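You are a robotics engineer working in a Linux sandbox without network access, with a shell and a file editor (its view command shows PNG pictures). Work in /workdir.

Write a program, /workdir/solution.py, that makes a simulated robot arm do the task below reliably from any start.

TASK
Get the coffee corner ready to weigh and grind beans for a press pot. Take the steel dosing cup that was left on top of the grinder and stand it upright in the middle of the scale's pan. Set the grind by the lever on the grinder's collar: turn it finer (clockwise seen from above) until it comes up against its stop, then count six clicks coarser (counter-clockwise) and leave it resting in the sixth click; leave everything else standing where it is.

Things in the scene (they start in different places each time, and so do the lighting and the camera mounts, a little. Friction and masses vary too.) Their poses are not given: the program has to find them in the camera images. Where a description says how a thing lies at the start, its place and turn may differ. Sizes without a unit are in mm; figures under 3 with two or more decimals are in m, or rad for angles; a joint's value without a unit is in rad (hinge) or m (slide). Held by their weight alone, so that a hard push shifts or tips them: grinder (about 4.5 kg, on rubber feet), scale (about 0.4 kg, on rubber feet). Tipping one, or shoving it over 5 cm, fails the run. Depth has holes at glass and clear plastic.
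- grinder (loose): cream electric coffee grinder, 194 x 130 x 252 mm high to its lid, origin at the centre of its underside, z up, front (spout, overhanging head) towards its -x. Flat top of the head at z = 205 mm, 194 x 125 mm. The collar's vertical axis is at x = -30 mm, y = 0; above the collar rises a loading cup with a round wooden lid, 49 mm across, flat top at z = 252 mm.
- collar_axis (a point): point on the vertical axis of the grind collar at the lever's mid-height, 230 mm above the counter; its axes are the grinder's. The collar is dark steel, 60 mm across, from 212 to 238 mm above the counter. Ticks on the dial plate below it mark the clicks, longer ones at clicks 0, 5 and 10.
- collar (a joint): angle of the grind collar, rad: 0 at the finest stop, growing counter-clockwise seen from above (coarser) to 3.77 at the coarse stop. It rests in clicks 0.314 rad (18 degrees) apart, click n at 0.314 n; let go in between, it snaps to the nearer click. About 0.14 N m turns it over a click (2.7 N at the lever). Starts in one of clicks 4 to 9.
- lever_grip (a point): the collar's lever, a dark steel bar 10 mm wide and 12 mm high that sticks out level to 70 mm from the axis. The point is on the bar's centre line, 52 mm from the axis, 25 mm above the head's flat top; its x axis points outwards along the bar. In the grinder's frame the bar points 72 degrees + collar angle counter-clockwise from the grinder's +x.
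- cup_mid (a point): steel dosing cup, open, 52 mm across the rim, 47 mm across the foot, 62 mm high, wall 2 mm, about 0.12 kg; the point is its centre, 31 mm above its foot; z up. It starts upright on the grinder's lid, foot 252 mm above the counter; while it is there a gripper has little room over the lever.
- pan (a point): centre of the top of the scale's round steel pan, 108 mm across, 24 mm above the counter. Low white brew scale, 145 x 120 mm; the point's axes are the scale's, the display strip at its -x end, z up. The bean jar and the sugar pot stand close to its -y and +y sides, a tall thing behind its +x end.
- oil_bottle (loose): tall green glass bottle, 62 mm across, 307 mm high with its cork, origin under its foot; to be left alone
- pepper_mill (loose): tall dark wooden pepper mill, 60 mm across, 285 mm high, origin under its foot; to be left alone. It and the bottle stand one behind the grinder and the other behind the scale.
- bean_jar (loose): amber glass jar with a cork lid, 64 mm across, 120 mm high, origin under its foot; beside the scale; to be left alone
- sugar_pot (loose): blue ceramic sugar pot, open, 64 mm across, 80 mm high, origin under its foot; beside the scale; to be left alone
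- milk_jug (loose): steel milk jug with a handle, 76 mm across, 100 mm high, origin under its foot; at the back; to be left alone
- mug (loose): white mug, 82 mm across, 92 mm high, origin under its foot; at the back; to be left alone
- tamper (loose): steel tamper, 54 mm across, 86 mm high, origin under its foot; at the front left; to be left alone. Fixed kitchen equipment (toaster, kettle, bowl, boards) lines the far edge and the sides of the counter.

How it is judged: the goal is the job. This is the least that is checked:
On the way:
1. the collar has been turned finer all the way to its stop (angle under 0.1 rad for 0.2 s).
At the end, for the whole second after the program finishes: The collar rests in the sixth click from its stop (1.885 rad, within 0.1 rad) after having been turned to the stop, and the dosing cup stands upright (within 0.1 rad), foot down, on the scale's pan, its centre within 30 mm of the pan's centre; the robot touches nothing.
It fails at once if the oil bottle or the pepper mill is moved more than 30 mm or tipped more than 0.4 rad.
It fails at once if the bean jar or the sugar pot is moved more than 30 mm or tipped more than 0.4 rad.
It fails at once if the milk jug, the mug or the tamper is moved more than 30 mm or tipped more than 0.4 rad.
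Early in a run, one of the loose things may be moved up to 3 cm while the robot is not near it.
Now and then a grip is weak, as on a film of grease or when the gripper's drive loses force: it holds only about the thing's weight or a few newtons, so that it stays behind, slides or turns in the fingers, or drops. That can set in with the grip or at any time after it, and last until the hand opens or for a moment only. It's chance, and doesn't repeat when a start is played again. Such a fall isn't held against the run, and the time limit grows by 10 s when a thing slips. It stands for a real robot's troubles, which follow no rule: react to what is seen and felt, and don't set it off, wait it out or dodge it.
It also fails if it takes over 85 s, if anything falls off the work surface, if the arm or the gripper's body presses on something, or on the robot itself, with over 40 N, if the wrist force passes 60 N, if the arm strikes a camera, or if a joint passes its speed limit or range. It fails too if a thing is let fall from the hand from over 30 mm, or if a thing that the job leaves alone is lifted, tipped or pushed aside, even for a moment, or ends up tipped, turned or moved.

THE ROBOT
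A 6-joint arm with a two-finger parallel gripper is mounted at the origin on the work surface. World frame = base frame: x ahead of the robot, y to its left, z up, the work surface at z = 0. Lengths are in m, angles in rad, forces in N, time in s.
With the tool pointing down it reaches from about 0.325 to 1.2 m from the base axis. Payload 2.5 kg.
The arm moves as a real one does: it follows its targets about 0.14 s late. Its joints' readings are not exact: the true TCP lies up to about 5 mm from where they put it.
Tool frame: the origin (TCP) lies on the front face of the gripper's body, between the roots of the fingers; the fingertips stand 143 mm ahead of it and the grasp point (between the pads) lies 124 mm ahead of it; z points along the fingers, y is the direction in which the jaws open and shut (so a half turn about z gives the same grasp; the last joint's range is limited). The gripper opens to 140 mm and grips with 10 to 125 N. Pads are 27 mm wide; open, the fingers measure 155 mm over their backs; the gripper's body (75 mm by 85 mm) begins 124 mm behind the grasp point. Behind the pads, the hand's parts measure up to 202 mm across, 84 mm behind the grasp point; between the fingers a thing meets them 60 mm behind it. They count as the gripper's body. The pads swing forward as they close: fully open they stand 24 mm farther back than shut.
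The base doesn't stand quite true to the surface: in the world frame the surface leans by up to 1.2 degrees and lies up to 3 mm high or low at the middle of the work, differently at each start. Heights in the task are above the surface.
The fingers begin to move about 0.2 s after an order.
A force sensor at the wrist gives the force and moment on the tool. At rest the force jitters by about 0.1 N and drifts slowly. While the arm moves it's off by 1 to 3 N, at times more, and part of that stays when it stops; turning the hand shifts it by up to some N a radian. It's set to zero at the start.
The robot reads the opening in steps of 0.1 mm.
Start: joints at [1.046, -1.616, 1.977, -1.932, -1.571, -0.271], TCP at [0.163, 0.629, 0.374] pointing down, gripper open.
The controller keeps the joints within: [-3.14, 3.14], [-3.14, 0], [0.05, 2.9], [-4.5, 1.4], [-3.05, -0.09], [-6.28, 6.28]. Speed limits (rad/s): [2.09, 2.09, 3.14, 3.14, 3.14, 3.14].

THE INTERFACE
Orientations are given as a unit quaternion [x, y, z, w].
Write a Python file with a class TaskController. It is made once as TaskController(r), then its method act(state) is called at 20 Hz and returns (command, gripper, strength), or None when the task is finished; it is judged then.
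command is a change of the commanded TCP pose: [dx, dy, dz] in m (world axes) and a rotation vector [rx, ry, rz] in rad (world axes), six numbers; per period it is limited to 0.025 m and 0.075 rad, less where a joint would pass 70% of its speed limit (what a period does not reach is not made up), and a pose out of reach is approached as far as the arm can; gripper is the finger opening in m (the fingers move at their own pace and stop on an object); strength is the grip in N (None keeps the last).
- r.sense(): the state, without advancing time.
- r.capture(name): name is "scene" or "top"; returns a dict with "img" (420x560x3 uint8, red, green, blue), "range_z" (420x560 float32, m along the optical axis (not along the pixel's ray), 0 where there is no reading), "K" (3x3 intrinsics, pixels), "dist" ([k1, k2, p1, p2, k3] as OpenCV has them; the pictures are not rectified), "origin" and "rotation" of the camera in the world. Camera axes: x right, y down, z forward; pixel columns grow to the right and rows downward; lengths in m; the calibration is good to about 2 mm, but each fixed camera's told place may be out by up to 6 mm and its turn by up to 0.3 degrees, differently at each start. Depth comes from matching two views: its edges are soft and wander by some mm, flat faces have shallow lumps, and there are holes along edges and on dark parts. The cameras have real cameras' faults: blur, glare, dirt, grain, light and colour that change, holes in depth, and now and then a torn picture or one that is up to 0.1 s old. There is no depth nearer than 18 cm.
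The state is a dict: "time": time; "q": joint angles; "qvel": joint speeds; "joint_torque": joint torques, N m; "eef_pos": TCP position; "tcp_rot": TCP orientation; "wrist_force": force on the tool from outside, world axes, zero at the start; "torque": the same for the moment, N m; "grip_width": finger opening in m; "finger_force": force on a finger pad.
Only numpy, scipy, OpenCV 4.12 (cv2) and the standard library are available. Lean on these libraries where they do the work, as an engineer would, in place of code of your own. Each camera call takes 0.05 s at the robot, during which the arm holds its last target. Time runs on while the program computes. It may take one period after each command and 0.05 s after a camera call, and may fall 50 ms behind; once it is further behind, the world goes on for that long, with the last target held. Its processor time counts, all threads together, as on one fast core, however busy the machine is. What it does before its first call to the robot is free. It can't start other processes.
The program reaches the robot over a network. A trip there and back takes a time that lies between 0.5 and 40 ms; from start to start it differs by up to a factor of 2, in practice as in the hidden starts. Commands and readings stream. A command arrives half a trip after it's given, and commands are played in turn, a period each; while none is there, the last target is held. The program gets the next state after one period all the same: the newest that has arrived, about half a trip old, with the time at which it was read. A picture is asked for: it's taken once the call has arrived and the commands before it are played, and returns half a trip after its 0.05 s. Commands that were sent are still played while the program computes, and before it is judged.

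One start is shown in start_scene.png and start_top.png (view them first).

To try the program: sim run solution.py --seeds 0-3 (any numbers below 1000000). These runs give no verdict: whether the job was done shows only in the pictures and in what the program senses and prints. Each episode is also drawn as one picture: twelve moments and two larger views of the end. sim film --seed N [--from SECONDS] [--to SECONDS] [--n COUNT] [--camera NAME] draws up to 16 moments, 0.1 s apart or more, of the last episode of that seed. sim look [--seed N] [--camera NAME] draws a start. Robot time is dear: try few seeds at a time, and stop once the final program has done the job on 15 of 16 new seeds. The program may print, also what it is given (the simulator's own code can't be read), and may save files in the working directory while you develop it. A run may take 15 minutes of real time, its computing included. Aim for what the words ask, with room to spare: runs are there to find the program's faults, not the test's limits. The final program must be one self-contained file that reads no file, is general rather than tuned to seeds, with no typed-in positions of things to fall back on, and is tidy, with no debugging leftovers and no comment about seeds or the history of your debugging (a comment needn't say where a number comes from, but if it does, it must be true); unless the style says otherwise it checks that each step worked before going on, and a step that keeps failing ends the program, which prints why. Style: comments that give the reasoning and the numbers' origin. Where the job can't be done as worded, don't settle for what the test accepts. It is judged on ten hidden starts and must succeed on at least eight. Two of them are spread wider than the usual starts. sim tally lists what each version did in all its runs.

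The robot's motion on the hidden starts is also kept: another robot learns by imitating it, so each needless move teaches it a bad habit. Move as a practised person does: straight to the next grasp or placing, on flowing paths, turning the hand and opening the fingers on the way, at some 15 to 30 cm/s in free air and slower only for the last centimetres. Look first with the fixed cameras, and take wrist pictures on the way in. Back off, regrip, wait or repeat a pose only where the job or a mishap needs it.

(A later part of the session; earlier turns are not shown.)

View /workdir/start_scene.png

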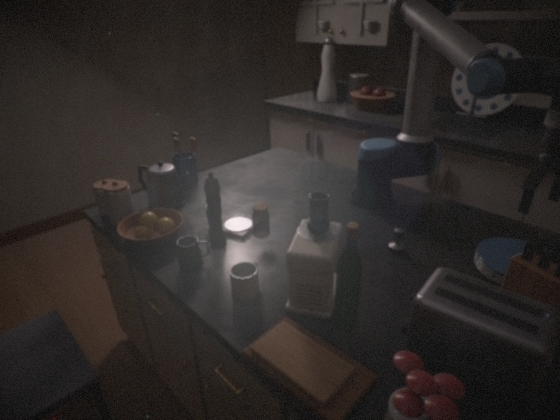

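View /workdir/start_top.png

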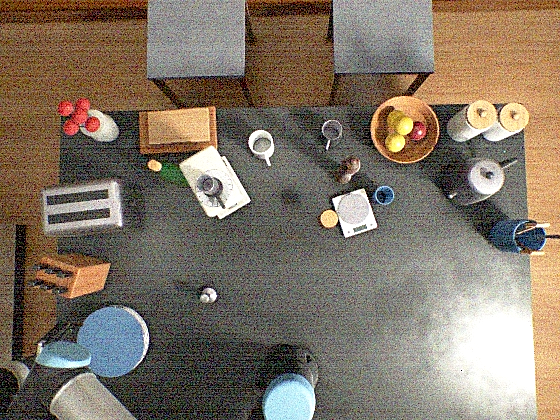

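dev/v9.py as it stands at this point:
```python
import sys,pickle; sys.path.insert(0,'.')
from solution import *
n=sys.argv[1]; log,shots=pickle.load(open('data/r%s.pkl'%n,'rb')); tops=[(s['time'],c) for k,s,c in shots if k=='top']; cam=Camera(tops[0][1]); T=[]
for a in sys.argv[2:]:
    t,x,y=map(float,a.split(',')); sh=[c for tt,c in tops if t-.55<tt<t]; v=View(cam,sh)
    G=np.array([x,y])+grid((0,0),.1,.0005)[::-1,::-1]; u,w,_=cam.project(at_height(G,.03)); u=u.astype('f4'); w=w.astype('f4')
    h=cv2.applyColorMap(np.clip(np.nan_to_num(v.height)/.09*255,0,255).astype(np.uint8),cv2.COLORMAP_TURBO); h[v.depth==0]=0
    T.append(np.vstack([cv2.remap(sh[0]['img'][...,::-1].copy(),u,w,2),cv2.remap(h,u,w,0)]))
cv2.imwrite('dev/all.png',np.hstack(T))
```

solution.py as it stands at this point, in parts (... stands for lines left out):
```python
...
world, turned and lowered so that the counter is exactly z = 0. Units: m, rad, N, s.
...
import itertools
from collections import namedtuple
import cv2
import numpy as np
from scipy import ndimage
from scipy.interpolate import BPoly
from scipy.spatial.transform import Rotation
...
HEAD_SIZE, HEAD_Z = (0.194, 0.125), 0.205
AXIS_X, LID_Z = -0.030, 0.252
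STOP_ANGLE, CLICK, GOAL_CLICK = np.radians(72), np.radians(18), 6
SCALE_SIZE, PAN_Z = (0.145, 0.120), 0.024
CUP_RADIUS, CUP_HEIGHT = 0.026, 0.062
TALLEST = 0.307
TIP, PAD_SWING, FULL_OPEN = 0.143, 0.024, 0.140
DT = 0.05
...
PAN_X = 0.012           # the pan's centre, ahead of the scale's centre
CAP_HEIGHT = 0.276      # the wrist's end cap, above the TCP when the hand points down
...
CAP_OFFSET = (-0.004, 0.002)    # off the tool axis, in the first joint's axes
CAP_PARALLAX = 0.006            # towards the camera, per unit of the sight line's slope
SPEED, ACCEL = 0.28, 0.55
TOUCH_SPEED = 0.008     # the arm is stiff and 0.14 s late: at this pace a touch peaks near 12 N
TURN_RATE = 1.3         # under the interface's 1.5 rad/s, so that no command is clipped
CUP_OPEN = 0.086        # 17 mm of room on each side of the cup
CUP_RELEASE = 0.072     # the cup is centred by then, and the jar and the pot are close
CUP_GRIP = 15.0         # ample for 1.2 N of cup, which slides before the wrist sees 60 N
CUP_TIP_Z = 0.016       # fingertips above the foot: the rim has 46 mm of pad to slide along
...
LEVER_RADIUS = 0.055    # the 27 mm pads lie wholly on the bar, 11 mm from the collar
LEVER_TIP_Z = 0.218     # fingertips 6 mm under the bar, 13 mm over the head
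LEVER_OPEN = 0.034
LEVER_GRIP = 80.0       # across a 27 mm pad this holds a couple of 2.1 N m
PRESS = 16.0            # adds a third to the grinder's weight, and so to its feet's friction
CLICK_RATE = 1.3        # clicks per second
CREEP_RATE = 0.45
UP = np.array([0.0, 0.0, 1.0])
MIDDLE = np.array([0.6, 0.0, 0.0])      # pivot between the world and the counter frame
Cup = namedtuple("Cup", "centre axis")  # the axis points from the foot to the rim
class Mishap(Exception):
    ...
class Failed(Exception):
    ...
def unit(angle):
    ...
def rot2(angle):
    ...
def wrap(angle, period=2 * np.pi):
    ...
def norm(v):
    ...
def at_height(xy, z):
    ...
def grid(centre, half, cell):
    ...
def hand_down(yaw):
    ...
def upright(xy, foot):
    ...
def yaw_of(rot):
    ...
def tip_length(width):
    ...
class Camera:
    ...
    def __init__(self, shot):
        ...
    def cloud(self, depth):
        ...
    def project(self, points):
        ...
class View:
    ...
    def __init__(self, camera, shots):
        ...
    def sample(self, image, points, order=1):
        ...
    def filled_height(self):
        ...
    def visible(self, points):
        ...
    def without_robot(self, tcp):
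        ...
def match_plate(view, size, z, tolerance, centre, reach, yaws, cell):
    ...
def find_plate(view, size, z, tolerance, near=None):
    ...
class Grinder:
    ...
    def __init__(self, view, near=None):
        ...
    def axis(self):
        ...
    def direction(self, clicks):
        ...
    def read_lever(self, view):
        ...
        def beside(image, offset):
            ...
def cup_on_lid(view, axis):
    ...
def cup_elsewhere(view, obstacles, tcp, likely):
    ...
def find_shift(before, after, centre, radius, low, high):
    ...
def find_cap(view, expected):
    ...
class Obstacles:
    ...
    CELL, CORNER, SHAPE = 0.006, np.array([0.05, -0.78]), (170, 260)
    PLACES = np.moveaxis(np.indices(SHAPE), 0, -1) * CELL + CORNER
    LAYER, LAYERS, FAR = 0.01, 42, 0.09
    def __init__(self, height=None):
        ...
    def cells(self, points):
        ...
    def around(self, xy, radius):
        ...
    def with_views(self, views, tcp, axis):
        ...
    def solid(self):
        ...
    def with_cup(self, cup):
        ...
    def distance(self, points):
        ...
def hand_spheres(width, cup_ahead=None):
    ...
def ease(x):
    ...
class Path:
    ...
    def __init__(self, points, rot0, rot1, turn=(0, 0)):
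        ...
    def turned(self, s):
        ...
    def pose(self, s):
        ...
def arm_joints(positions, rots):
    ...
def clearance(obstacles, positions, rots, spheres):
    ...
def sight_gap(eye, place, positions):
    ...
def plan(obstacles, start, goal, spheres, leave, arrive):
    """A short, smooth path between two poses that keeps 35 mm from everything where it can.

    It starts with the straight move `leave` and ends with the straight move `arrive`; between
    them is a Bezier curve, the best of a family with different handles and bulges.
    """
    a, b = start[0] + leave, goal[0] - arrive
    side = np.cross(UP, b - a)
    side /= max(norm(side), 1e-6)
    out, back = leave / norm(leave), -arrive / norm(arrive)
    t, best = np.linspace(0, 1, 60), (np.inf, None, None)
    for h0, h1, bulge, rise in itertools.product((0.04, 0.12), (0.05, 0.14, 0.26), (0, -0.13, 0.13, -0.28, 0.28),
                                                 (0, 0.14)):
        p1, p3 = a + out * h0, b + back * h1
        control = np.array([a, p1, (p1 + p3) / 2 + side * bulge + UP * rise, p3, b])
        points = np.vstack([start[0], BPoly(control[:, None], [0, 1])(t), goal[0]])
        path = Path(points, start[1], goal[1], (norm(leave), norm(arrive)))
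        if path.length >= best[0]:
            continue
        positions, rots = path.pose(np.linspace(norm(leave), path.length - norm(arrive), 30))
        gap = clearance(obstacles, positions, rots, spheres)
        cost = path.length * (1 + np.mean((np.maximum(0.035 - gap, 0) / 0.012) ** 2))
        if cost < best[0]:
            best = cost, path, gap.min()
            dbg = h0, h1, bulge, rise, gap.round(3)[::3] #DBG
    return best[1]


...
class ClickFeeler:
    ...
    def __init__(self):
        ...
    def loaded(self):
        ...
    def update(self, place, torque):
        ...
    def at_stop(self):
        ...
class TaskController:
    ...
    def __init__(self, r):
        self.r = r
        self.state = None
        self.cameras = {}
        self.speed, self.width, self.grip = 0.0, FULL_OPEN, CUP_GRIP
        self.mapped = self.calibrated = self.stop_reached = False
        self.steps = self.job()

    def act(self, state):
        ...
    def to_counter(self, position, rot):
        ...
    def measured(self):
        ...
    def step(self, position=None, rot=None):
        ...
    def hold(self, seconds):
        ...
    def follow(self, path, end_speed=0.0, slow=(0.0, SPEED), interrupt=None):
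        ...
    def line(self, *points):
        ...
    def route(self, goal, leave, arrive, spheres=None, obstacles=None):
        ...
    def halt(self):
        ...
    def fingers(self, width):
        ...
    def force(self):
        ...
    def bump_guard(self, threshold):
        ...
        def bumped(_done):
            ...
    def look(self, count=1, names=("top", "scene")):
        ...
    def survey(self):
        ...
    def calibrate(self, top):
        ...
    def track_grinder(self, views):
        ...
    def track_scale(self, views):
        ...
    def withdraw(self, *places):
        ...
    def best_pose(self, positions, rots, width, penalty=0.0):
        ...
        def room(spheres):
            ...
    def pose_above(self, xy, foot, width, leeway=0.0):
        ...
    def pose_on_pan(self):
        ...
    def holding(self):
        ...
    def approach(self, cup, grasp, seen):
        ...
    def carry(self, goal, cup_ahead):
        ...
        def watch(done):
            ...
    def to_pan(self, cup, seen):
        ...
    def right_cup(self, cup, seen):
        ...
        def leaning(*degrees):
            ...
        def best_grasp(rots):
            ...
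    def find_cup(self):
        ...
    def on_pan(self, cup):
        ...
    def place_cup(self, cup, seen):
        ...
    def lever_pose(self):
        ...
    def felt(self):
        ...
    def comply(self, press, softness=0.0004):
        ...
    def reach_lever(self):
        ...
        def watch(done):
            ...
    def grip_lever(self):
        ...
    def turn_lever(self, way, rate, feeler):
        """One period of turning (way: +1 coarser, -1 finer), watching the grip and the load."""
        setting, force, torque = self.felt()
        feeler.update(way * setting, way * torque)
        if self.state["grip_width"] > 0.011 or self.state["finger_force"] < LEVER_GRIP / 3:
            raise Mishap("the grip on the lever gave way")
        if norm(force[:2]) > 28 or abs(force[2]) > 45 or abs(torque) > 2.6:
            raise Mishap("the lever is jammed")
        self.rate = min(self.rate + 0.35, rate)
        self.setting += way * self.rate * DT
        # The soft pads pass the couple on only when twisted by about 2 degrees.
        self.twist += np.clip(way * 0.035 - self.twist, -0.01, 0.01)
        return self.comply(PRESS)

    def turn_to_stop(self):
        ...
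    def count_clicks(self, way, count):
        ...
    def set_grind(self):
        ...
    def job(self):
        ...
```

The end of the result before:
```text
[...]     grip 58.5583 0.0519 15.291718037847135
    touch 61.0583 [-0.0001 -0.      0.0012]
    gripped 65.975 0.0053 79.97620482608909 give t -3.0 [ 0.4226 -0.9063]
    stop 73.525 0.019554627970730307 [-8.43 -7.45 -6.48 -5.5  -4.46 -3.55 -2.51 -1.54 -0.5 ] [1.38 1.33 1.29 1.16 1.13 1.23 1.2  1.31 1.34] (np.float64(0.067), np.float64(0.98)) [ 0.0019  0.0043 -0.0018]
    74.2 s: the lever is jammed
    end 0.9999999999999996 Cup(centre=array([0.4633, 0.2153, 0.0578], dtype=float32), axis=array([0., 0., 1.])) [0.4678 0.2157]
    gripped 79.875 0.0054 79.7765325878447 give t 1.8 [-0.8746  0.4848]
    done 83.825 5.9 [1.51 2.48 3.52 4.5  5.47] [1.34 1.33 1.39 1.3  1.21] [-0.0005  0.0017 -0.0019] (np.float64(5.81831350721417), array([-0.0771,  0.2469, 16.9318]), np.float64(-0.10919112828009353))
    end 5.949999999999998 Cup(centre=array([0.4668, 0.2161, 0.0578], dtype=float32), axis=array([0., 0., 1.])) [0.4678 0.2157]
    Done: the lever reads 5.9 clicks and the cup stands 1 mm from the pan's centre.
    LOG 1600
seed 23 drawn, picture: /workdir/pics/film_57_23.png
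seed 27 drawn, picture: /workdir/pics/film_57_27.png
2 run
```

```bash
cd /workdir && cat dev/tr.py; python3 dev/tr.py 1600 72.6 74.8
```

```bash
cd /workdir && python3 dev/v9.py 1600 10.3,0.634,-0.042 10.81,0.634,-0.042; python3 - <<'E'
import pickle
log,shots=pickle.load(open('/workdir/data/r1600.pkl','rb')); print([(k,round(s['time'],2)) for k,s,c in shots])
E
```

```text
import sys,pickle,numpy as np
np.set_printoptions(precision=2,suppress=True,linewidth=200,floatmode='fixed')
log,shots=pickle.load(open('data/r%s.pkl'%sys.argv[1],'rb'))
for s in log:
    if float(sys.argv[2])<=s['time']<=float(sys.argv[3]):
        d=s['meas'][:2]-s['axis']; a=np.arctan2(d[1],d[0]); t=np.array([-np.sin(a),np.cos(a),0]); r=np.array([np.cos(a),np.sin(a),0]); F=s['wrist_force'];M=s['torque']
        print('%.2f'%s['time'],'z %.1f cz %.1f'%(s['meas'][2]*1e3,s['cmd'][2]*1e3),'clk %.2f'%(((a-s['gyaw']-.6)%6.2832-.6566)/.31416),'Ft %.1f Fr %.1f Fz %.1f | Mr %.2f Mt %.2f Mz %.2f'%(F@t,F@r,F[2],M@r,M@t,M[2]),'w %.1f ff %.1f'%(s['grip_width']*1e3,s['finger_force']))
72.62 z 361.2 cz 359.4 clk 0.68 Ft 6.0 Fr -1.0 Fz 23.3 | Mr 2.03 Mt 0.29 Mz 0.97 w 5.3 ff 82.9
72.67 z 361.2 cz 359.4 clk 0.63 Ft 5.7 Fr -1.3 Fz 22.8 | Mr 1.95 Mt 0.37 Mz 1.05 w 5.3 ff 83.1
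72.72 z 361.2 cz 359.3 clk 0.56 Ft -13.4 Fr -3.8 Fz 3.7 | Mr -4.79 Mt 1.72 Mz 0.32 w 5.3 ff 81.1
72.78 z 361.0 cz 359.3 clk 0.50 Ft -9.6 Fr -2.3 Fz 9.8 | Mr -3.61 Mt 0.96 Mz 0.36 w 5.3 ff 81.5
72.83 z 361.0 cz 359.3 clk 0.44 Ft -9.6 Fr -3.0 Fz 8.4 | Mr -3.55 Mt 1.02 Mz 0.35 w 5.3 ff 81.2
72.88 z 361.0 cz 359.2 clk 0.40 Ft -9.5 Fr -2.7 Fz 9.2 | Mr -3.41 Mt 0.93 Mz 0.29 w 5.3 ff 81.3
72.92 z 361.0 cz 359.2 clk 0.36 Ft -8.8 Fr -1.9 Fz 10.0 | Mr -3.09 Mt 0.86 Mz 0.24 w 5.3 ff 81.1
72.97 z 360.9 cz 359.2 clk 0.33 Ft -7.5 Fr -1.2 Fz 10.6 | Mr -2.69 Mt 0.79 Mz 0.19 w 5.3 ff 81.0
73.03 z 360.9 cz 359.2 clk 0.30 Ft -6.5 Fr -1.2 Fz 11.3 | Mr -2.25 Mt 0.73 Mz 0.15 w 5.3 ff 80.8
73.08 z 360.9 cz 359.1 clk 0.27 Ft -5.6 Fr -1.0 Fz 12.7 | Mr -1.82 Mt 0.72 Mz 0.12 w 5.3 ff 80.8
73.12 z 360.9 cz 359.1 clk 0.24 Ft -4.1 Fr -1.6 Fz 13.6 | Mr -1.43 Mt 0.73 Mz 0.09 w 5.3 ff 80.9
73.17 z 360.9 cz 359.1 clk 0.21 Ft -2.9 Fr -1.8 Fz 14.7 | Mr -1.01 Mt 0.73 Mz 0.07 w 5.3 ff 80.9
73.22 z 360.9 cz 359.1 clk 0.19 Ft -1.5 Fr -1.9 Fz 15.6 | Mr -0.61 Mt 0.73 Mz 0.06 w 5.3 ff 81.0
73.28 z 360.9 cz 359.1 clk 0.16 Ft -0.2 Fr -1.8 Fz 16.4 | Mr -0.26 Mt 0.71 Mz 0.07 w 5.3 ff 81.1
73.33 z 360.9 cz 359.1 clk 0.14 Ft 0.6 Fr -1.5 Fz 17.3 | Mr -0.00 Mt 0.69 Mz 0.11 w 5.3 ff 81.1
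73.38 z 360.9 cz 359.1 clk 0.12 Ft 2.9 Fr -1.6 Fz 18.3 | Mr 0.86 Mt 0.70 Mz 0.25 w 5.3 ff 81.3
73.42 z 360.8 cz 359.2 clk 0.10 Ft 5.7 Fr -1.3 Fz 20.3 | Mr 1.80 Mt 0.73 Mz 0.47 w 5.3 ff 81.7
73.47 z 360.8 cz 359.2 clk 0.09 Ft 7.6 Fr -1.6 Fz 21.7 | Mr 2.58 Mt 0.75 Mz 0.71 w 5.3 ff 82.1
73.53 z 360.8 cz 359.2 clk 0.08 Ft 9.7 Fr -1.9 Fz 22.6 | Mr 3.22 Mt 0.75 Mz 0.93 w 5.3 ff 82.6
73.58 z 360.8 cz 359.3 clk 0.06 Ft 11.1 Fr -1.6 Fz 23.4 | Mr 3.77 Mt 0.72 Mz 1.12 w 5.4 ff 83.9
73.62 z 360.8 cz 359.3 clk 0.07 Ft 9.7 Fr -1.3 Fz 22.4 | Mr 3.25 Mt 0.63 Mz 1.13 w 5.4 ff 84.0
73.67 z 360.8 cz 359.3 clk 0.08 Ft 6.7 Fr -0.9 Fz 19.6 | Mr 2.05 Mt 0.44 Mz 0.95 w 5.3 ff 82.6
73.72 z 360.9 cz 359.3 clk 0.11 Ft 2.7 Fr 0.3 Fz 17.5 | Mr 0.86 Mt 0.20 Mz 0.59 w 5.3 ff 81.6
73.78 z 361.0 cz 359.3 clk 0.14 Ft -0.9 Fr 0.2 Fz 14.9 | Mr -0.36 Mt 0.02 Mz 0.03 w 5.3 ff 80.9
73.83 z 360.9 cz 359.3 clk 0.18 Ft 1.0 Fr 1.3 Fz 14.6 | Mr 0.07 Mt -0.01 Mz -0.22 w 5.3 ff 80.9
73.88 z 360.8 cz 359.3 clk 0.24 Ft 2.1 Fr 1.1 Fz 15.3 | Mr 0.47 Mt -0.00 Mz -0.47 w 5.3 ff 81.0
73.92 z 360.8 cz 359.3 clk 0.30 Ft 3.1 Fr 0.9 Fz 15.1 | Mr 0.97 Mt 0.07 Mz -0.74 w 5.3 ff 81.3
73.97 z 360.7 cz 359.3 clk 0.36 Ft 4.5 Fr 0.5 Fz 15.4 | Mr 1.48 Mt 0.15 Mz -1.01 w 5.3 ff 81.8
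74.03 z 360.6 cz 359.3 clk 0.42 Ft 4.9 Fr 0.6 Fz 15.5 | Mr 1.69 Mt 0.22 Mz -1.21 w 5.3 ff 82.4
74.08 z 360.6 cz 359.3 clk 0.49 Ft 3.6 Fr 0.0 Fz 14.6 | Mr 1.53 Mt 0.29 Mz -1.34 w 5.3 ff 82.8
74.12 z 360.5 cz 359.3 clk 0.55 Ft 2.4 Fr -0.0 Fz 13.4 | Mr 1.15 Mt 0.34 Mz -1.43 w 5.3 ff 83.2
74.17 z 360.5 cz 359.3 clk 0.61 Ft 26.8 Fr 10.3 Fz 33.9 | Mr 8.45 Mt -2.76 Mz -0.99 w 5.4 ff 85.6
74.22 z 360.7 cz 359.3 clk 0.69 Ft 17.6 Fr 1.3 Fz 26.9 | Mr 6.21 Mt -0.33 Mz -0.79 w 5.4 ff 83.5
74.28 z 360.8 cz 359.3 clk 0.74 Ft 17.6 Fr 1.3 Fz 25.7 | Mr 5.89 Mt -0.26 Mz -0.73 w 5.4 ff 83.2
74.33 z 360.8 cz 359.3 clk 0.78 Ft 17.0 Fr 1.1 Fz 26.1 | Mr 5.99 Mt -0.24 Mz -0.72 w 5.4 ff 83.2
74.38 z 360.8 cz 359.3 clk 0.79 Ft 16.7 Fr 1.1 Fz 26.1 | Mr 5.84 Mt -0.25 Mz -0.76 w 5.4 ff 83.1
74.42 z 360.6 cz 359.3 clk 0.80 Ft 1.2 Fr 0.5 Fz 0.4 | Mr 0.13 Mt -0.02 Mz -0.00 w 13.3 ff 0.0
74.47 z 359.8 cz 359.3 clk 0.81 Ft 0.7 Fr 0.2 Fz -0.5 | Mr 0.07 Mt 0.03 Mz -0.01 w 25.6 ff 0.0
74.53 z 359.5 cz 359.3 clk 0.81 Ft 1.0 Fr 0.1 Fz -0.2 | Mr 0.06 Mt 0.03 Mz -0.01 w 33.6 ff 0.0
74.58 z 359.3 cz 360.7 clk 0.81 Ft 0.8 Fr 0.1 Fz -0.1 | Mr 0.06 Mt 0.03 Mz 0.00 w 34.0 ff 0.0
74.62 z 359.3 cz 363.4 clk 0.81 Ft 0.7 Fr 0.2 Fz 0.0 | Mr 0.06 Mt 0.03 Mz -0.00 w 34.0 ff 0.0
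74.67 z 359.5 cz 367.5 clk 0.82 Ft 0.8 Fr 0.0 Fz -0.4 | Mr 0.05 Mt 0.03 Mz 0.00 w 34.0 ff 0.0
74.72 z 360.4 cz 373.0 clk 0.82 Ft 0.6 Fr 0.3 Fz -1.2 | Mr 0.05 Mt 0.03 Mz -0.00 w 34.0 ff 0.0
74.78 z 362.3 cz 379.9 clk 0.82 Ft 0.4 Fr 0.4 Fz -1.1 | Mr 0.05 Mt 0.03 Mz -0.00 w 34.0 ff 0.0
```

```text
[('top', 0.06), ('top', 0.12), ('scene', 0.18), ('scene', 0.24), ('top', 4.88), ('scene', 4.94), ('top', 6.02), ('scene', 6.08), ('top', 10.05), ('top', 10.11), ('top', 10.17), ('top', 10.22), ('scene', 10.29), ('top', 10.56), ('top', 10.62), ('top', 10.68), ('top', 10.74), ('scene', 10.8), ('top', 13.17), ('scene', 13.23), ('top', 21.22), ('top', 21.27), ('top', 21.33), ('top', 21.4)]
```

View /workdir/dev/all.png

```bash
cd /workdir && python3 - <<'E'
import pickle,glob,numpy as np
for f in sorted(glob.glob('data/r*.pkl')):
    try:
        log,shots=pickle.load(open(f,'rb'))
        F=np.array([s['wrist_force'] for s in log if s['finger_force']>60])
        if not len(F): continue
        h=np.linalg.norm(F[:,:2],axis=1); print(f,h.max().round(1),np.minimum(h[1:],h[:-1]).max().round(1),F[:,2].max().round(1),np.linalg.norm(F,axis=1).max().round(1))
    except Exception as e: pass
E
```

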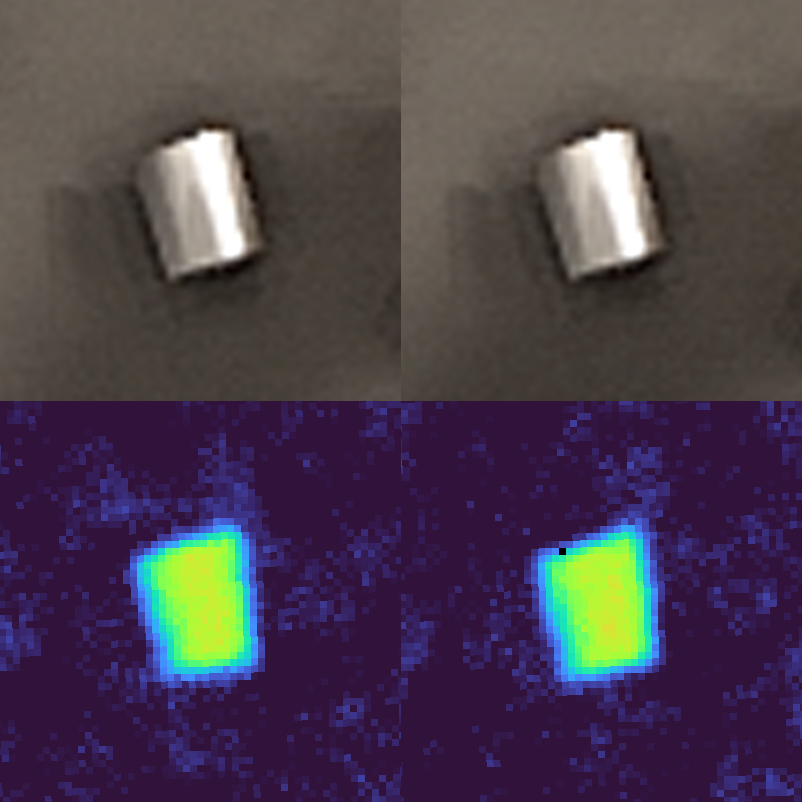

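```text
data/r0175.pkl 16.2 15.1 24.7 29.6
data/r0248.pkl 13.7 13.5 24.1 27.8
data/r0361.pkl 19.3 16.4 30.3 34.1
data/r1082.pkl 19.5 16.7 29.5 33.3
data/r1600.pkl 28.7 17.7 33.9 44.4
data/r2674.pkl 21.0 15.5 38.4 43.7
data/r3277.pkl 16.0 15.7 26.1 30.2
data/r4291.pkl 19.3 18.3 37.6 42.3
data/r5025.pkl 26.6 18.0 39.8 47.9
data/r5821.pkl 19.1 16.5 30.2 34.6
data/r6083.pkl 15.2 13.9 28.4 31.0
data/r6355.pkl 24.2 13.6 38.0 45.0
data/r6376.pkl 18.4 15.1 29.5 34.8
data/r6595.pkl 17.8 16.8 26.9 32.2
data/r6614.pkl 17.9 15.3 32.1 36.6
data/r6971.pkl 18.5 15.9 30.4 34.1
data/r7513.pkl 19.7 15.4 29.1 35.1
data/r7599.pkl 16.4 14.4 30.9 34.1
data/r8049.pkl 18.6 13.5 35.5 40.1
data/r8417.pkl 26.5 17.6 40.0 47.9
data/r8457.pkl 21.1 13.8 36.4 42.1
data/r9175.pkl 19.4 16.0 34.3 39.4
```

```bash
cd /workdir && python3 - <<'E'
exec(open('dev/ed.py').read())
rep('''        if norm(force[:2]) > 28 or abs(force[2]) > 45 or abs(torque) > 2.6:
            raise Mishap("the lever is jammed")
''','''        # A click snapping over jolts the wrist by up to 40 N for one reading; a jam lasts.
        strained = norm(force[:2]) > 26 or abs(force[2]) > 42 or abs(torque) > 2.6
        if strained and self.strained:
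            raise Mishap("the lever is jammed")
        self.strained = strained
''')
rep('''        self.mapped = self.calibrated = self.stop_reached = False''','''        self.mapped = self.calibrated = self.stop_reached = self.strained = False''')
save()
E
cat > dev/t11.py <<'E'
import sys,pickle,glob,io,contextlib; sys.path.insert(0,'.')
from solution import *
T=[]
for f in sorted(glob.glob('data/r*.pkl')):
    try: log,shots=pickle.load(open(f,'rb')); axis=log[0]['axis']
    except Exception: continue
    top=Camera(shots[0][2]); sc=Camera(shots[2][2])
    ob=Obstacles().with_views([View(top,[shots[0][2],shots[1][2]]),View(sc,[shots[2][2],shots[3][2]])],shots[0][1]['eef_pos'],axis)
    i=4
    while i<len(shots)-3:
        if all(shots[i+k][0]=='top' for k in range(4)):
            v=View(top,[shots[i+k][2] for k in range(4)]); b=io.StringIO()
            with contextlib.redirect_stdout(b): cup=cup_elsewhere(v,ob,shots[i][1]['eef_pos'],shots[i][1]['eef_pos'][:2])
            if cup is not None and abs(cup.axis[2])<.5:
                ax=cup.axis[:2]*np.sign(cup.axis[0]); R=np.column_stack([ax,[-ax[1],ax[0]]])
                G=grid((0,0),(.02,.04),.002); P=G@R.T+cup.centre[:2]; fl=cup.centre[2]-.025
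                h=np.clip(v.sample(v.filled_height(),at_height(P,cup.centre[2]+.01))-fl,0,.06); A=h.sum(1)
                w=np.clip((h-.01)/.02,0,1).sum(1)*.002
                print(f,round(shots[i][1]['time'],1),cup.centre.round(3),ax.round(2),'slope sign',np.sign(cup.axis[0]),b.getvalue().split(']')[1][:7],'area %.2f'%(np.polyfit(G[:,0,0],A/A.mean(),1)[0]),'width %.3f'%np.polyfit(G[:,0,0],w,1)[0])
                G=grid((0,0),.05,.0005)[::-1,::-1]@R.T+cup.centre[:2]; u,w,_=top.project(at_height(G,cup.centre[2]))
                im=cv2.remap(np.mean([shots[i+k][2]['img'] for k in range(4)],0).astype('u1')[...,::-1].copy(),u.astype('f4'),w.astype('f4'),2); cv2.putText(im,f[6:10],(2,14),0,.5,(0,255,255)); T.append(im)
            i+=4
        else: i+=1
T+= [T[0]*0]*(-len(T)%6); cv2.imwrite('dev/all.png',np.vstack([np.hstack(T[k:k+6]) for k in range(0,len(T),6)]))
E
python3 dev/t11.py
```

View /workdir/dev/all.png

```text
data/r0136.pkl 8.0 [0.425 0.176 0.025] [ 0.77 -0.64] slope sign -1.0  0.0470 area 5.93 width 0.352
data/r0136.pkl 8.5 [0.424 0.177 0.025] [ 0.81 -0.58] slope sign -1.0  0.0591 area 7.12 width 0.417
data/r1600.pkl 10.1 [ 0.634 -0.042  0.025] [0.96 0.28] slope sign 1.0  -0.031 area 4.57 width 0.214
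data/r1600.pkl 10.6 [ 0.634 -0.043  0.025] [0.97 0.26] slope sign -1.0  0.0133 area 3.17 width 0.166
data/r4291.pkl 30.5 [0.066 0.724 0.025] [0.98 0.19] slope sign 1.0  -0.056 area 1.79 width 0.085
data/r5431.pkl 10.9 [0.416 0.209 0.045] [ 0.47 -0.88] slope sign 1.0  0.1259 area 3.63 width 0.098
data/r5431.pkl 11.4 [0.415 0.211 0.044] [ 0.47 -0.88] slope sign 1.0  0.1516 area 3.73 width 0.129
data/r5431.pkl 21.4 [ 0.685 -0.008  0.025] [0.07 1.  ] slope sign 1.0  -0.090 area 5.04 width 0.164
```

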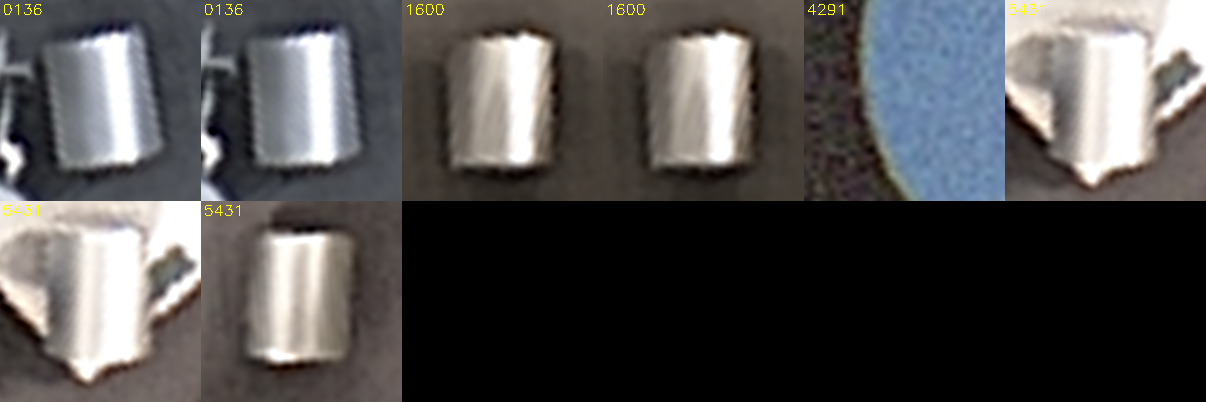

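```bash
cd /workdir && cp solution.py dev/solution_dbg.py && grep -v '#DBG' dev/solution_dbg.py > solution.py && python3 - <<'E'
exec(open('dev/ed.py').read())
rep("best = cost, path, gap.min()","best = cost, path")
rep("t, best = np.linspace(0, 1, 60), (np.inf, None, None)","t, best = np.linspace(0, 1, 60), (np.inf, None)")
save()
import re,ast,collections
print(max(len(l) for l in s.splitlines()), len(s.splitlines()))
names=collections.Counter(re.findall(r'[A-Za-z_]\w*',s))
t=ast.parse(s)
for n in ast.walk(t):
    k=n.name if isinstance(n,(ast.FunctionDef,ast.ClassDef)) else n.id if isinstance(n,ast.Name) else n.attr if isinstance(n,ast.Attribute) and isinstance(n.ctx,ast.Store) else None
    if k and names[k]==1 and not(isinstance(n,ast.Name) and isinstance(n.ctx,ast.Load)): print('once',k)
E
grep -n -i -E "seed|dbg|print" solution.py; sim run solution.py --seeds 100-107
```

```text
115 1068
once TaskController
once act
576:            print(f"Stopped at {state['time']:.1f} s: {reason}")
915:                print(f"{self.state['time']:.1f} s: {mishap}")
1036:            print(f"{self.state['time']:.1f} s: {mishap}")
1065:                print(f"Done: the lever reads {self.clicks:.1f} clicks and the cup stands "
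seed 100: ran (28.72 s, 0.42 s of it while the program computed)
  peaks (forces smoothed over 0.04 s; joint_speed as a share of its limit): {'wrist_N': 33.71, 'joint_speed': 0.36}
  printed:
    Done: the lever reads 5.9 clicks and the cup stands 9 mm from the pan's centre.
seed 101: ran (26.51 s, 0.39 s of it while the program computed)
  peaks (forces smoothed over 0.04 s; joint_speed as a share of its limit): {'wrist_N': 27.24, 'joint_speed': 0.41}
  printed:
    Done: the lever reads 5.9 clicks and the cup stands 15 mm from the pan's centre.
seed 102: ran (25.47 s, 0.35 s of it while the program computed)
  peaks (forces smoothed over 0.04 s; joint_speed as a share of its limit): {'wrist_N': 30.03, 'joint_speed': 0.49}
  printed:
    Done: the lever reads 5.9 clicks and the cup stands 6 mm from the pan's centre.
seed 103: ran (26.92 s, 0.38 s of it while the program computed)
  peaks (forces smoothed over 0.04 s; joint_speed as a share of its limit): {'wrist_N': 29.37, 'joint_speed': 0.38}
  printed:
    Done: the lever reads 6.0 clicks and the cup stands 11 mm from the pan's centre.
seed 104: ran (27.71 s, 0.42 s of it while the program computed)
  peaks (forces smoothed over 0.04 s; joint_speed as a share of its limit): {'wrist_N': 30.28, 'joint_speed': 0.28}
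  printed:
    Done: the lever reads 5.9 clicks and the cup stands 8 mm from the pan's centre.
seed 105: ran (26.87 s, 0.37 s of it while the program computed)
  peaks (forces smoothed over 0.04 s; joint_speed as a share of its limit): {'wrist_N': 27.08, 'joint_speed': 0.44}
  printed:
    Done: the lever reads 5.8 clicks and the cup stands 14 mm from the pan's centre.
seed 106: ran (26.53 s, 0.38 s of it while the program computed)
  peaks (forces smoothed over 0.04 s; joint_speed as a share of its limit): {'wrist_N': 32.42, 'joint_speed': 0.34}
  printed:
    Done: the lever reads 5.9 clicks and the cup stands 9 mm from the pan's centre.
seed 107: ran (25.06 s, 0.51 s of it while the program computed)
  peaks (forces smoothed over 0.04 s; joint_speed as a share of its limit): {'wrist_N': 27.86, 'joint_speed': 0.37}
  printed:
    Done: the lever reads 6.0 clicks and the cup stands 14 mm from the pan's centre.
seed 100 drawn, picture: /workdir/pics/film_65_100.png
seed 101 drawn, picture: /workdir/pics/film_65_101.png
seed 102 drawn, picture: /workdir/pics/film_65_102.png
seed 103 drawn, picture: /workdir/pics/film_65_103.png
seed 104 drawn, picture: /workdir/pics/film_65_104.png
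seed 105 drawn, picture: /workdir/pics/film_65_105.png
seed 106 drawn, picture: /workdir/pics/film_65_106.png
seed 107 drawn, picture: /workdir/pics/film_65_107.png
8 run
```

View /workdir/pics/film_65_101.png

View /workdir/pics/film_65_105.png

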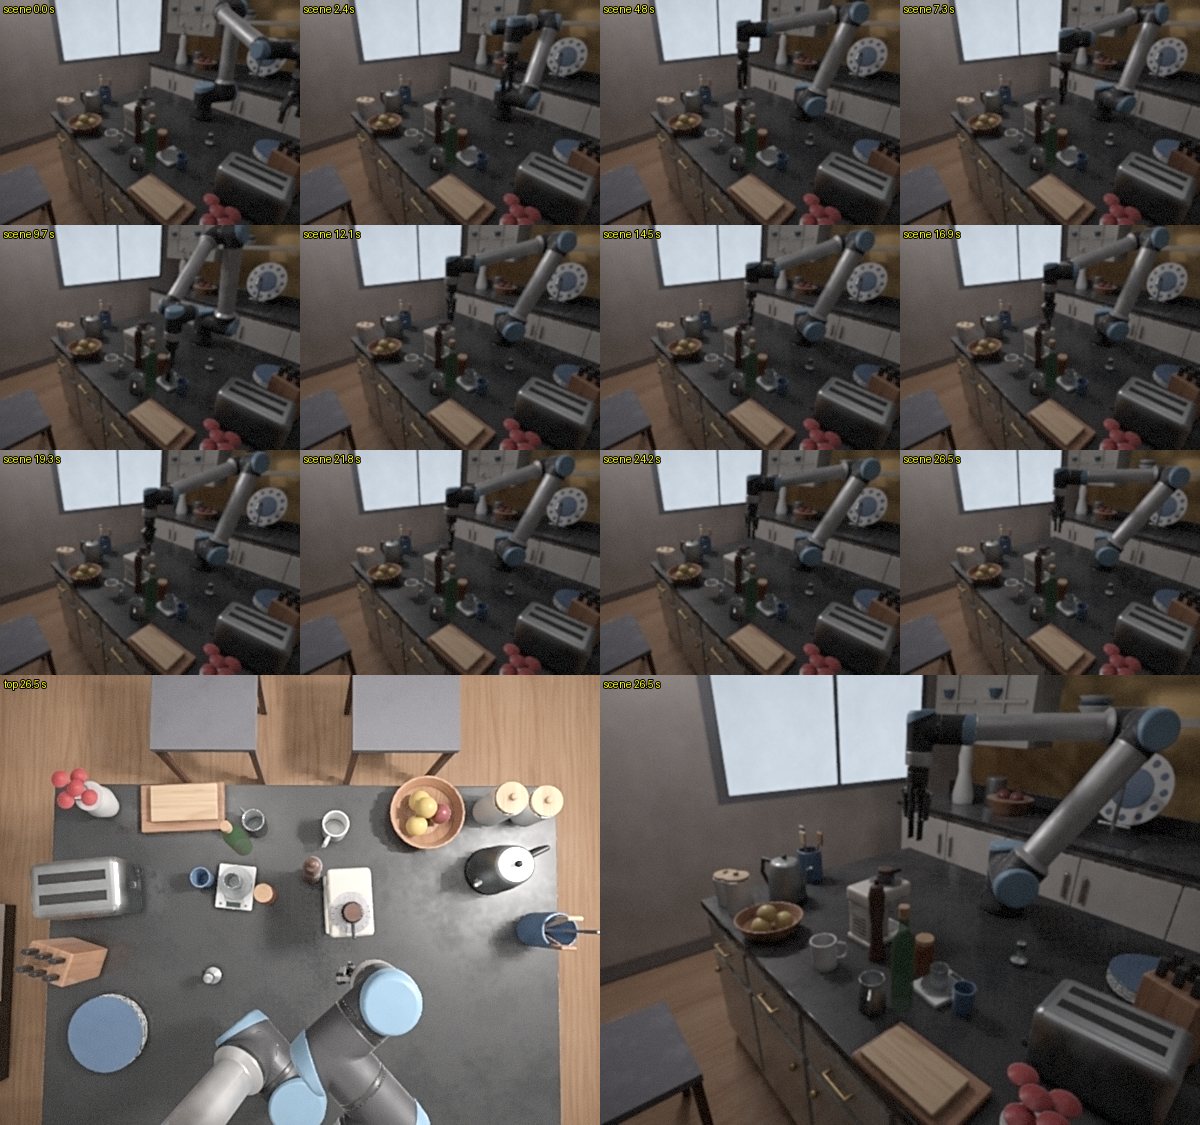

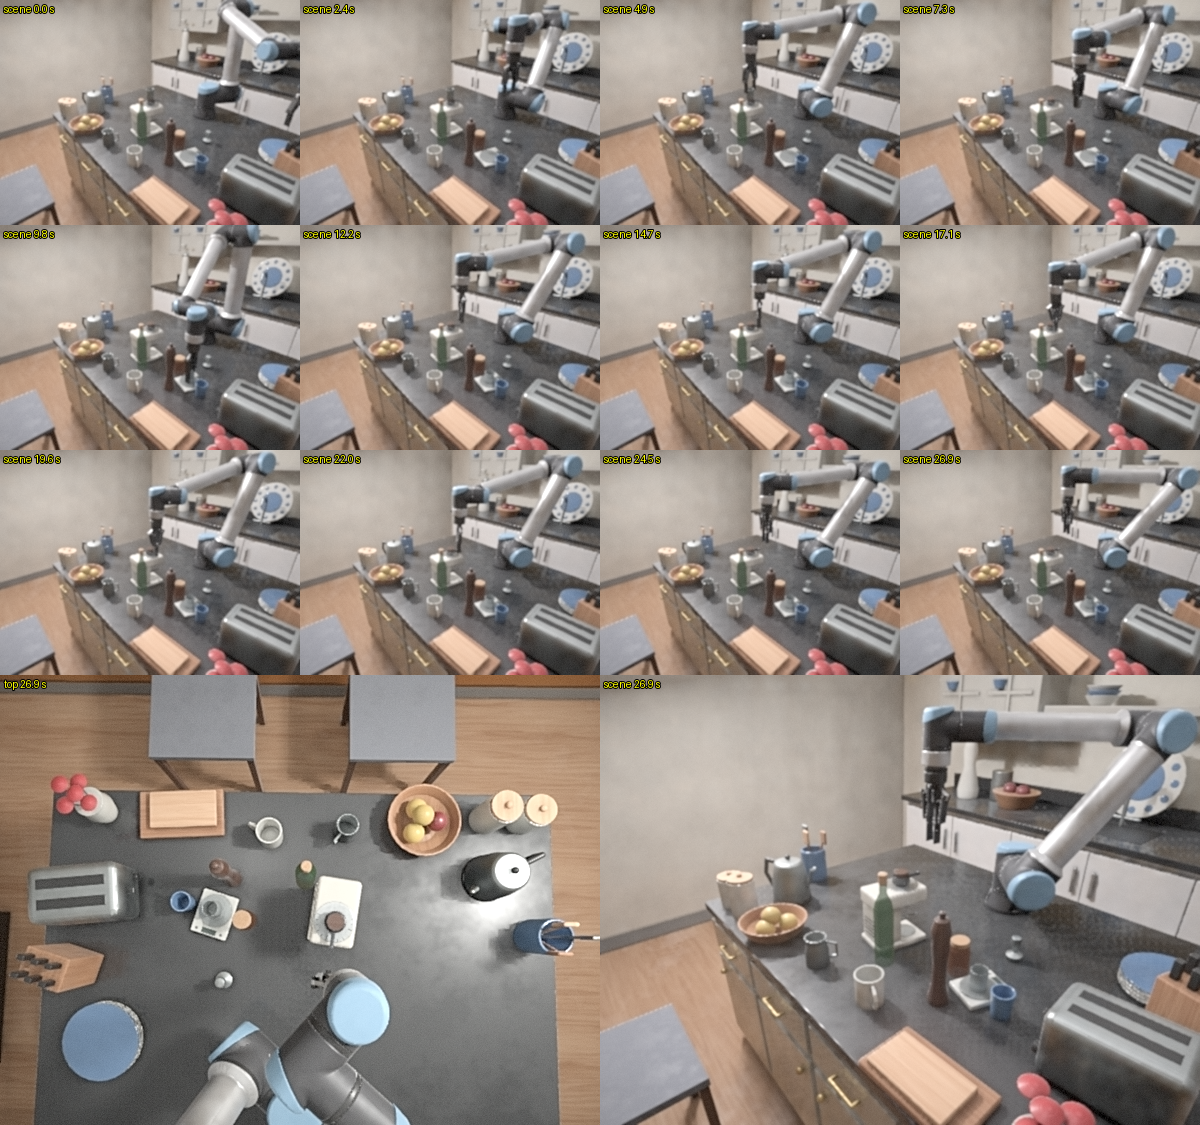

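```bash
cd /workdir && sim run solution.py --seeds 108-115
```

```text
seed 108: ran (27.89 s, 0.47 s of it while the program computed)
  peaks (forces smoothed over 0.04 s; joint_speed as a share of its limit): {'wrist_N': 31.32, 'joint_speed': 0.34}
  printed:
    Done: the lever reads 5.9 clicks and the cup stands 6 mm from the pan's centre.
seed 109: ran (27.75 s, 0.45 s of it while the program computed)
  peaks (forces smoothed over 0.04 s; joint_speed as a share of its limit): {'wrist_N': 35.86, 'joint_speed': 0.38}
  printed:
    Done: the lever reads 5.9 clicks and the cup stands 8 mm from the pan's centre.
seed 110: ran (27.88 s, 0.44 s of it while the program computed)
  peaks (forces smoothed over 0.04 s; joint_speed as a share of its limit): {'wrist_N': 32.32, 'joint_speed': 0.41}
  printed:
    Done: the lever reads 5.9 clicks and the cup stands 7 mm from the pan's centre.
seed 111: ran (25.8 s, 0.4 s of it while the program computed)
  peaks (forces smoothed over 0.04 s; joint_speed as a share of its limit): {'wrist_N': 32.85, 'joint_speed': 0.4}
  printed:
    Done: the lever reads 5.9 clicks and the cup stands 6 mm from the pan's centre.
seed 112: ran (26.54 s, 0.39 s of it while the program computed)
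  peaks (forces smoothed over 0.04 s; joint_speed as a share of its limit): {'wrist_N': 30.2, 'joint_speed': 0.35}
  printed:
    Done: the lever reads 5.8 clicks and the cup stands 7 mm from the pan's centre.
seed 113: ran (27.52 s, 0.42 s of it while the program computed)
  peaks (forces smoothed over 0.04 s; joint_speed as a share of its limit): {'wrist_N': 30.76, 'joint_speed': 0.39}
  printed:
    Done: the lever reads 5.9 clicks and the cup stands 9 mm from the pan's centre.
seed 114: ran (30.1 s, 0.38 s of it while the program computed)
  peaks (forces smoothed over 0.04 s; joint_speed as a share of its limit): {'wrist_N': 33.33, 'joint_speed': 0.32}
  printed:
    Done: the lever reads 6.0 clicks and the cup stands 5 mm from the pan's centre.
seed 115: ran (28.77 s, 0.34 s of it while the program computed)
  peaks (forces smoothed over 0.04 s; joint_speed as a share of its limit): {'wrist_N': 28.98, 'joint_speed': 0.3}
  printed:
    Done: the lever reads 5.9 clicks and the cup stands 12 mm from the pan's centre.
seed 108 drawn, picture: /workdir/pics/film_73_108.png
seed 109 drawn, picture: /workdir/pics/film_73_109.png
seed 110 drawn, picture: /workdir/pics/film_73_110.png
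seed 111 drawn, picture: /workdir/pics/film_73_111.png
seed 112 drawn, picture: /workdir/pics/film_73_112.png
seed 113 drawn, picture: /workdir/pics/film_73_113.png
seed 114 drawn, picture: /workdir/pics/film_73_114.png
seed 115 drawn, picture: /workdir/pics/film_73_115.png
8 run
```

```bash
cd /workdir && sim tally | tail -12; sim look --seed 100 --camera top; python3 - <<'E'
import cv2,glob,numpy as np
T=[]
for n in range(100,116):
    im=cv2.imread(sorted(glob.glob(f'pics/film_*_{n}.png'))[-1]); c=cv2.resize(im[790:1020,130:470],None,fx=1.4,fy=1.4,interpolation=2); cv2.putText(c,str(n),(4,18),0,.6,(0,255,255),2); T.append(c)
cv2.imwrite('dev/all.png',np.vstack([np.hstack(T[k:k+4]) for k in range(0,16,4)]))
E
```

View /workdir/dev/all.png

```text
version 7, dev/run.py: 4 runs, on seeds 2-5; peak wrist force 34 N, highest fall 0 mm, largest shift of a thing to be left alone 0 mm
version 8, dev/run.py: 6 runs, on seeds 6-11; peak wrist force 34 N, highest fall 0 mm, largest shift of a thing to be left alone 0 mm
version 9, dev/run.py: 4 runs, on seeds 12-15; peak wrist force 32 N, highest fall 249 mm, largest shift of a thing to be left alone 3 mm
version 10, dev/run.py: 4 runs, on seeds 12,15-17; peak wrist force 32 N, highest fall 156 mm, largest shift of a thing to be left alone 192 mm
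version 11, dev/run.py: 3 runs, on seeds 15,18-19; peak wrist force 31 N, highest fall 84 mm, largest shift of a thing to be left alone 0 mm
version 12, dev/run.py: 3 runs, on seeds 2-4; peak wrist force 32 N, highest fall 2 mm, largest shift of a thing to be left alone 0 mm
version 13, dev/run.py: 3 runs, on seeds 20-22; peak wrist force 31 N, highest fall 0 mm, largest shift of a thing to be left alone 0 mm
version 14, dev/run.py: 2 runs, on seeds 21-22; peak wrist force 28 N, highest fall 0 mm, largest shift of a thing to be left alone 0 mm
version 15, dev/run.py: 2 runs, on seeds 12,15; peak wrist force 48 N, highest fall 130 mm, largest shift of a thing to be left alone 0 mm
version 16, dev/run.py: 4 runs, on seeds 23-26; peak wrist force 61 N, highest fall 246 mm, largest shift of a thing to be left alone 0 mm
version 17, dev/run.py: 2 runs, on seeds 23,27; peak wrist force 32 N, highest fall 246 mm, largest shift of a thing to be left alone 0 mm
version 18, solution.py as it stands: 16 runs, on seeds 100-115; peak wrist force 36 N, highest fall 0 mm, largest shift of a thing to be left alone 0 mm
picture: /workdir/pics/look_3.png
```

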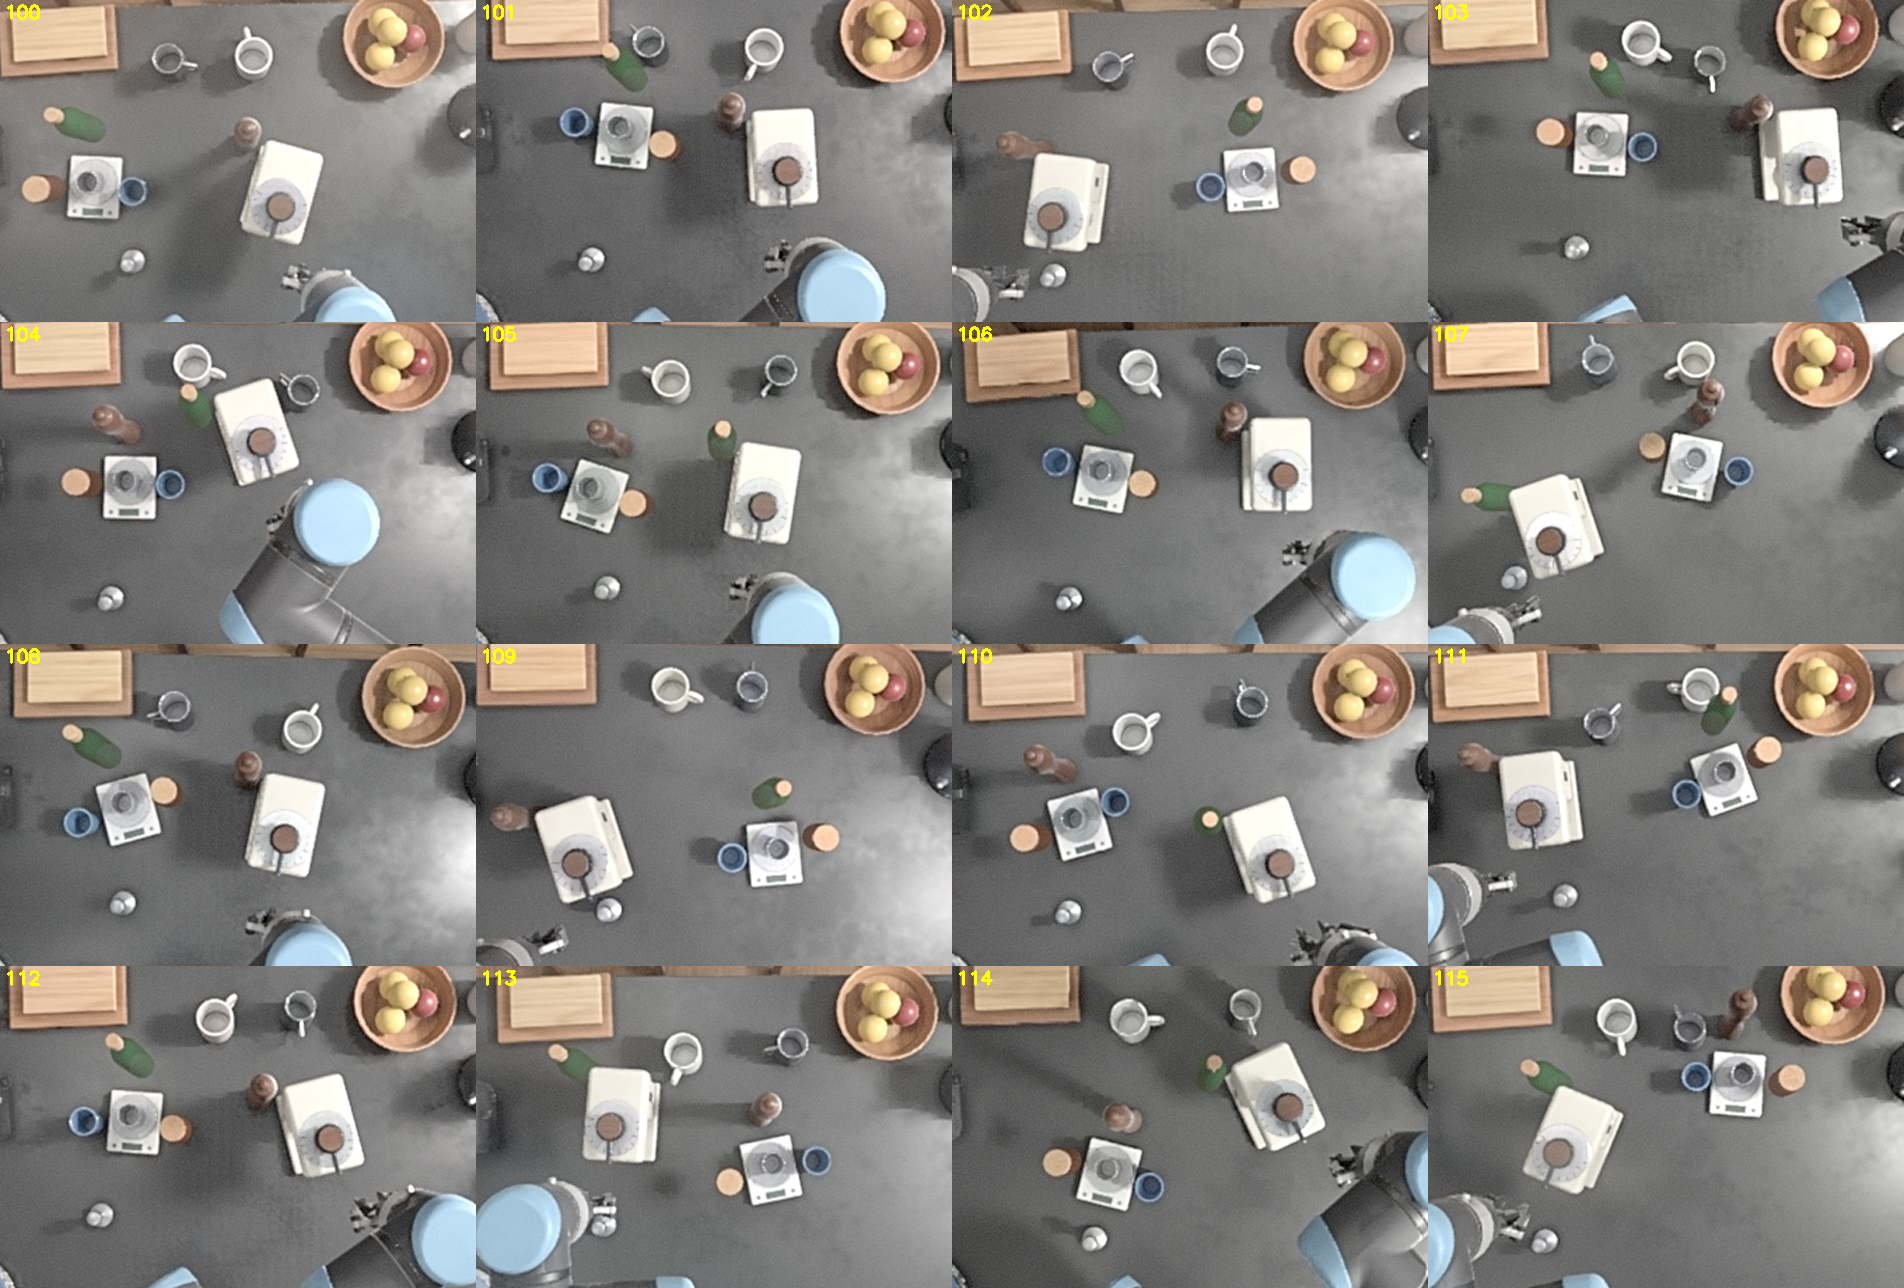

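```bash
cd /workdir && sim tally | head -8; grep -n -E "^(import|from) |open\(" solution.py
```

```text
versions 1-6: 20 runs
version 7, dev/run.py: 4 runs, on seeds 2-5; peak wrist force 34 N, highest fall 0 mm, largest shift of a thing to be left alone 0 mm
version 8, dev/run.py: 6 runs, on seeds 6-11; peak wrist force 34 N, highest fall 0 mm, largest shift of a thing to be left alone 0 mm
version 9, dev/run.py: 4 runs, on seeds 12-15; peak wrist force 32 N, highest fall 249 mm, largest shift of a thing to be left alone 3 mm
version 10, dev/run.py: 4 runs, on seeds 12,15-17; peak wrist force 32 N, highest fall 156 mm, largest shift of a thing to be left alone 192 mm
version 11, dev/run.py: 3 runs, on seeds 15,18-19; peak wrist force 31 N, highest fall 84 mm, largest shift of a thing to be left alone 0 mm
version 12, dev/run.py: 3 runs, on seeds 2-4; peak wrist force 32 N, highest fall 2 mm, largest shift of a thing to be left alone 0 mm
version 13, dev/run.py: 3 runs, on seeds 20-22; peak wrist force 31 N, highest fall 0 mm, largest shift of a thing to be left alone 0 mm
6:import itertools
7:from collections import namedtuple
9:import cv2
10:import numpy as np
11:from scipy import ndimage
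12:from scipy.interpolate import BPoly
13:from scipy.spatial.transform import Rotation
```

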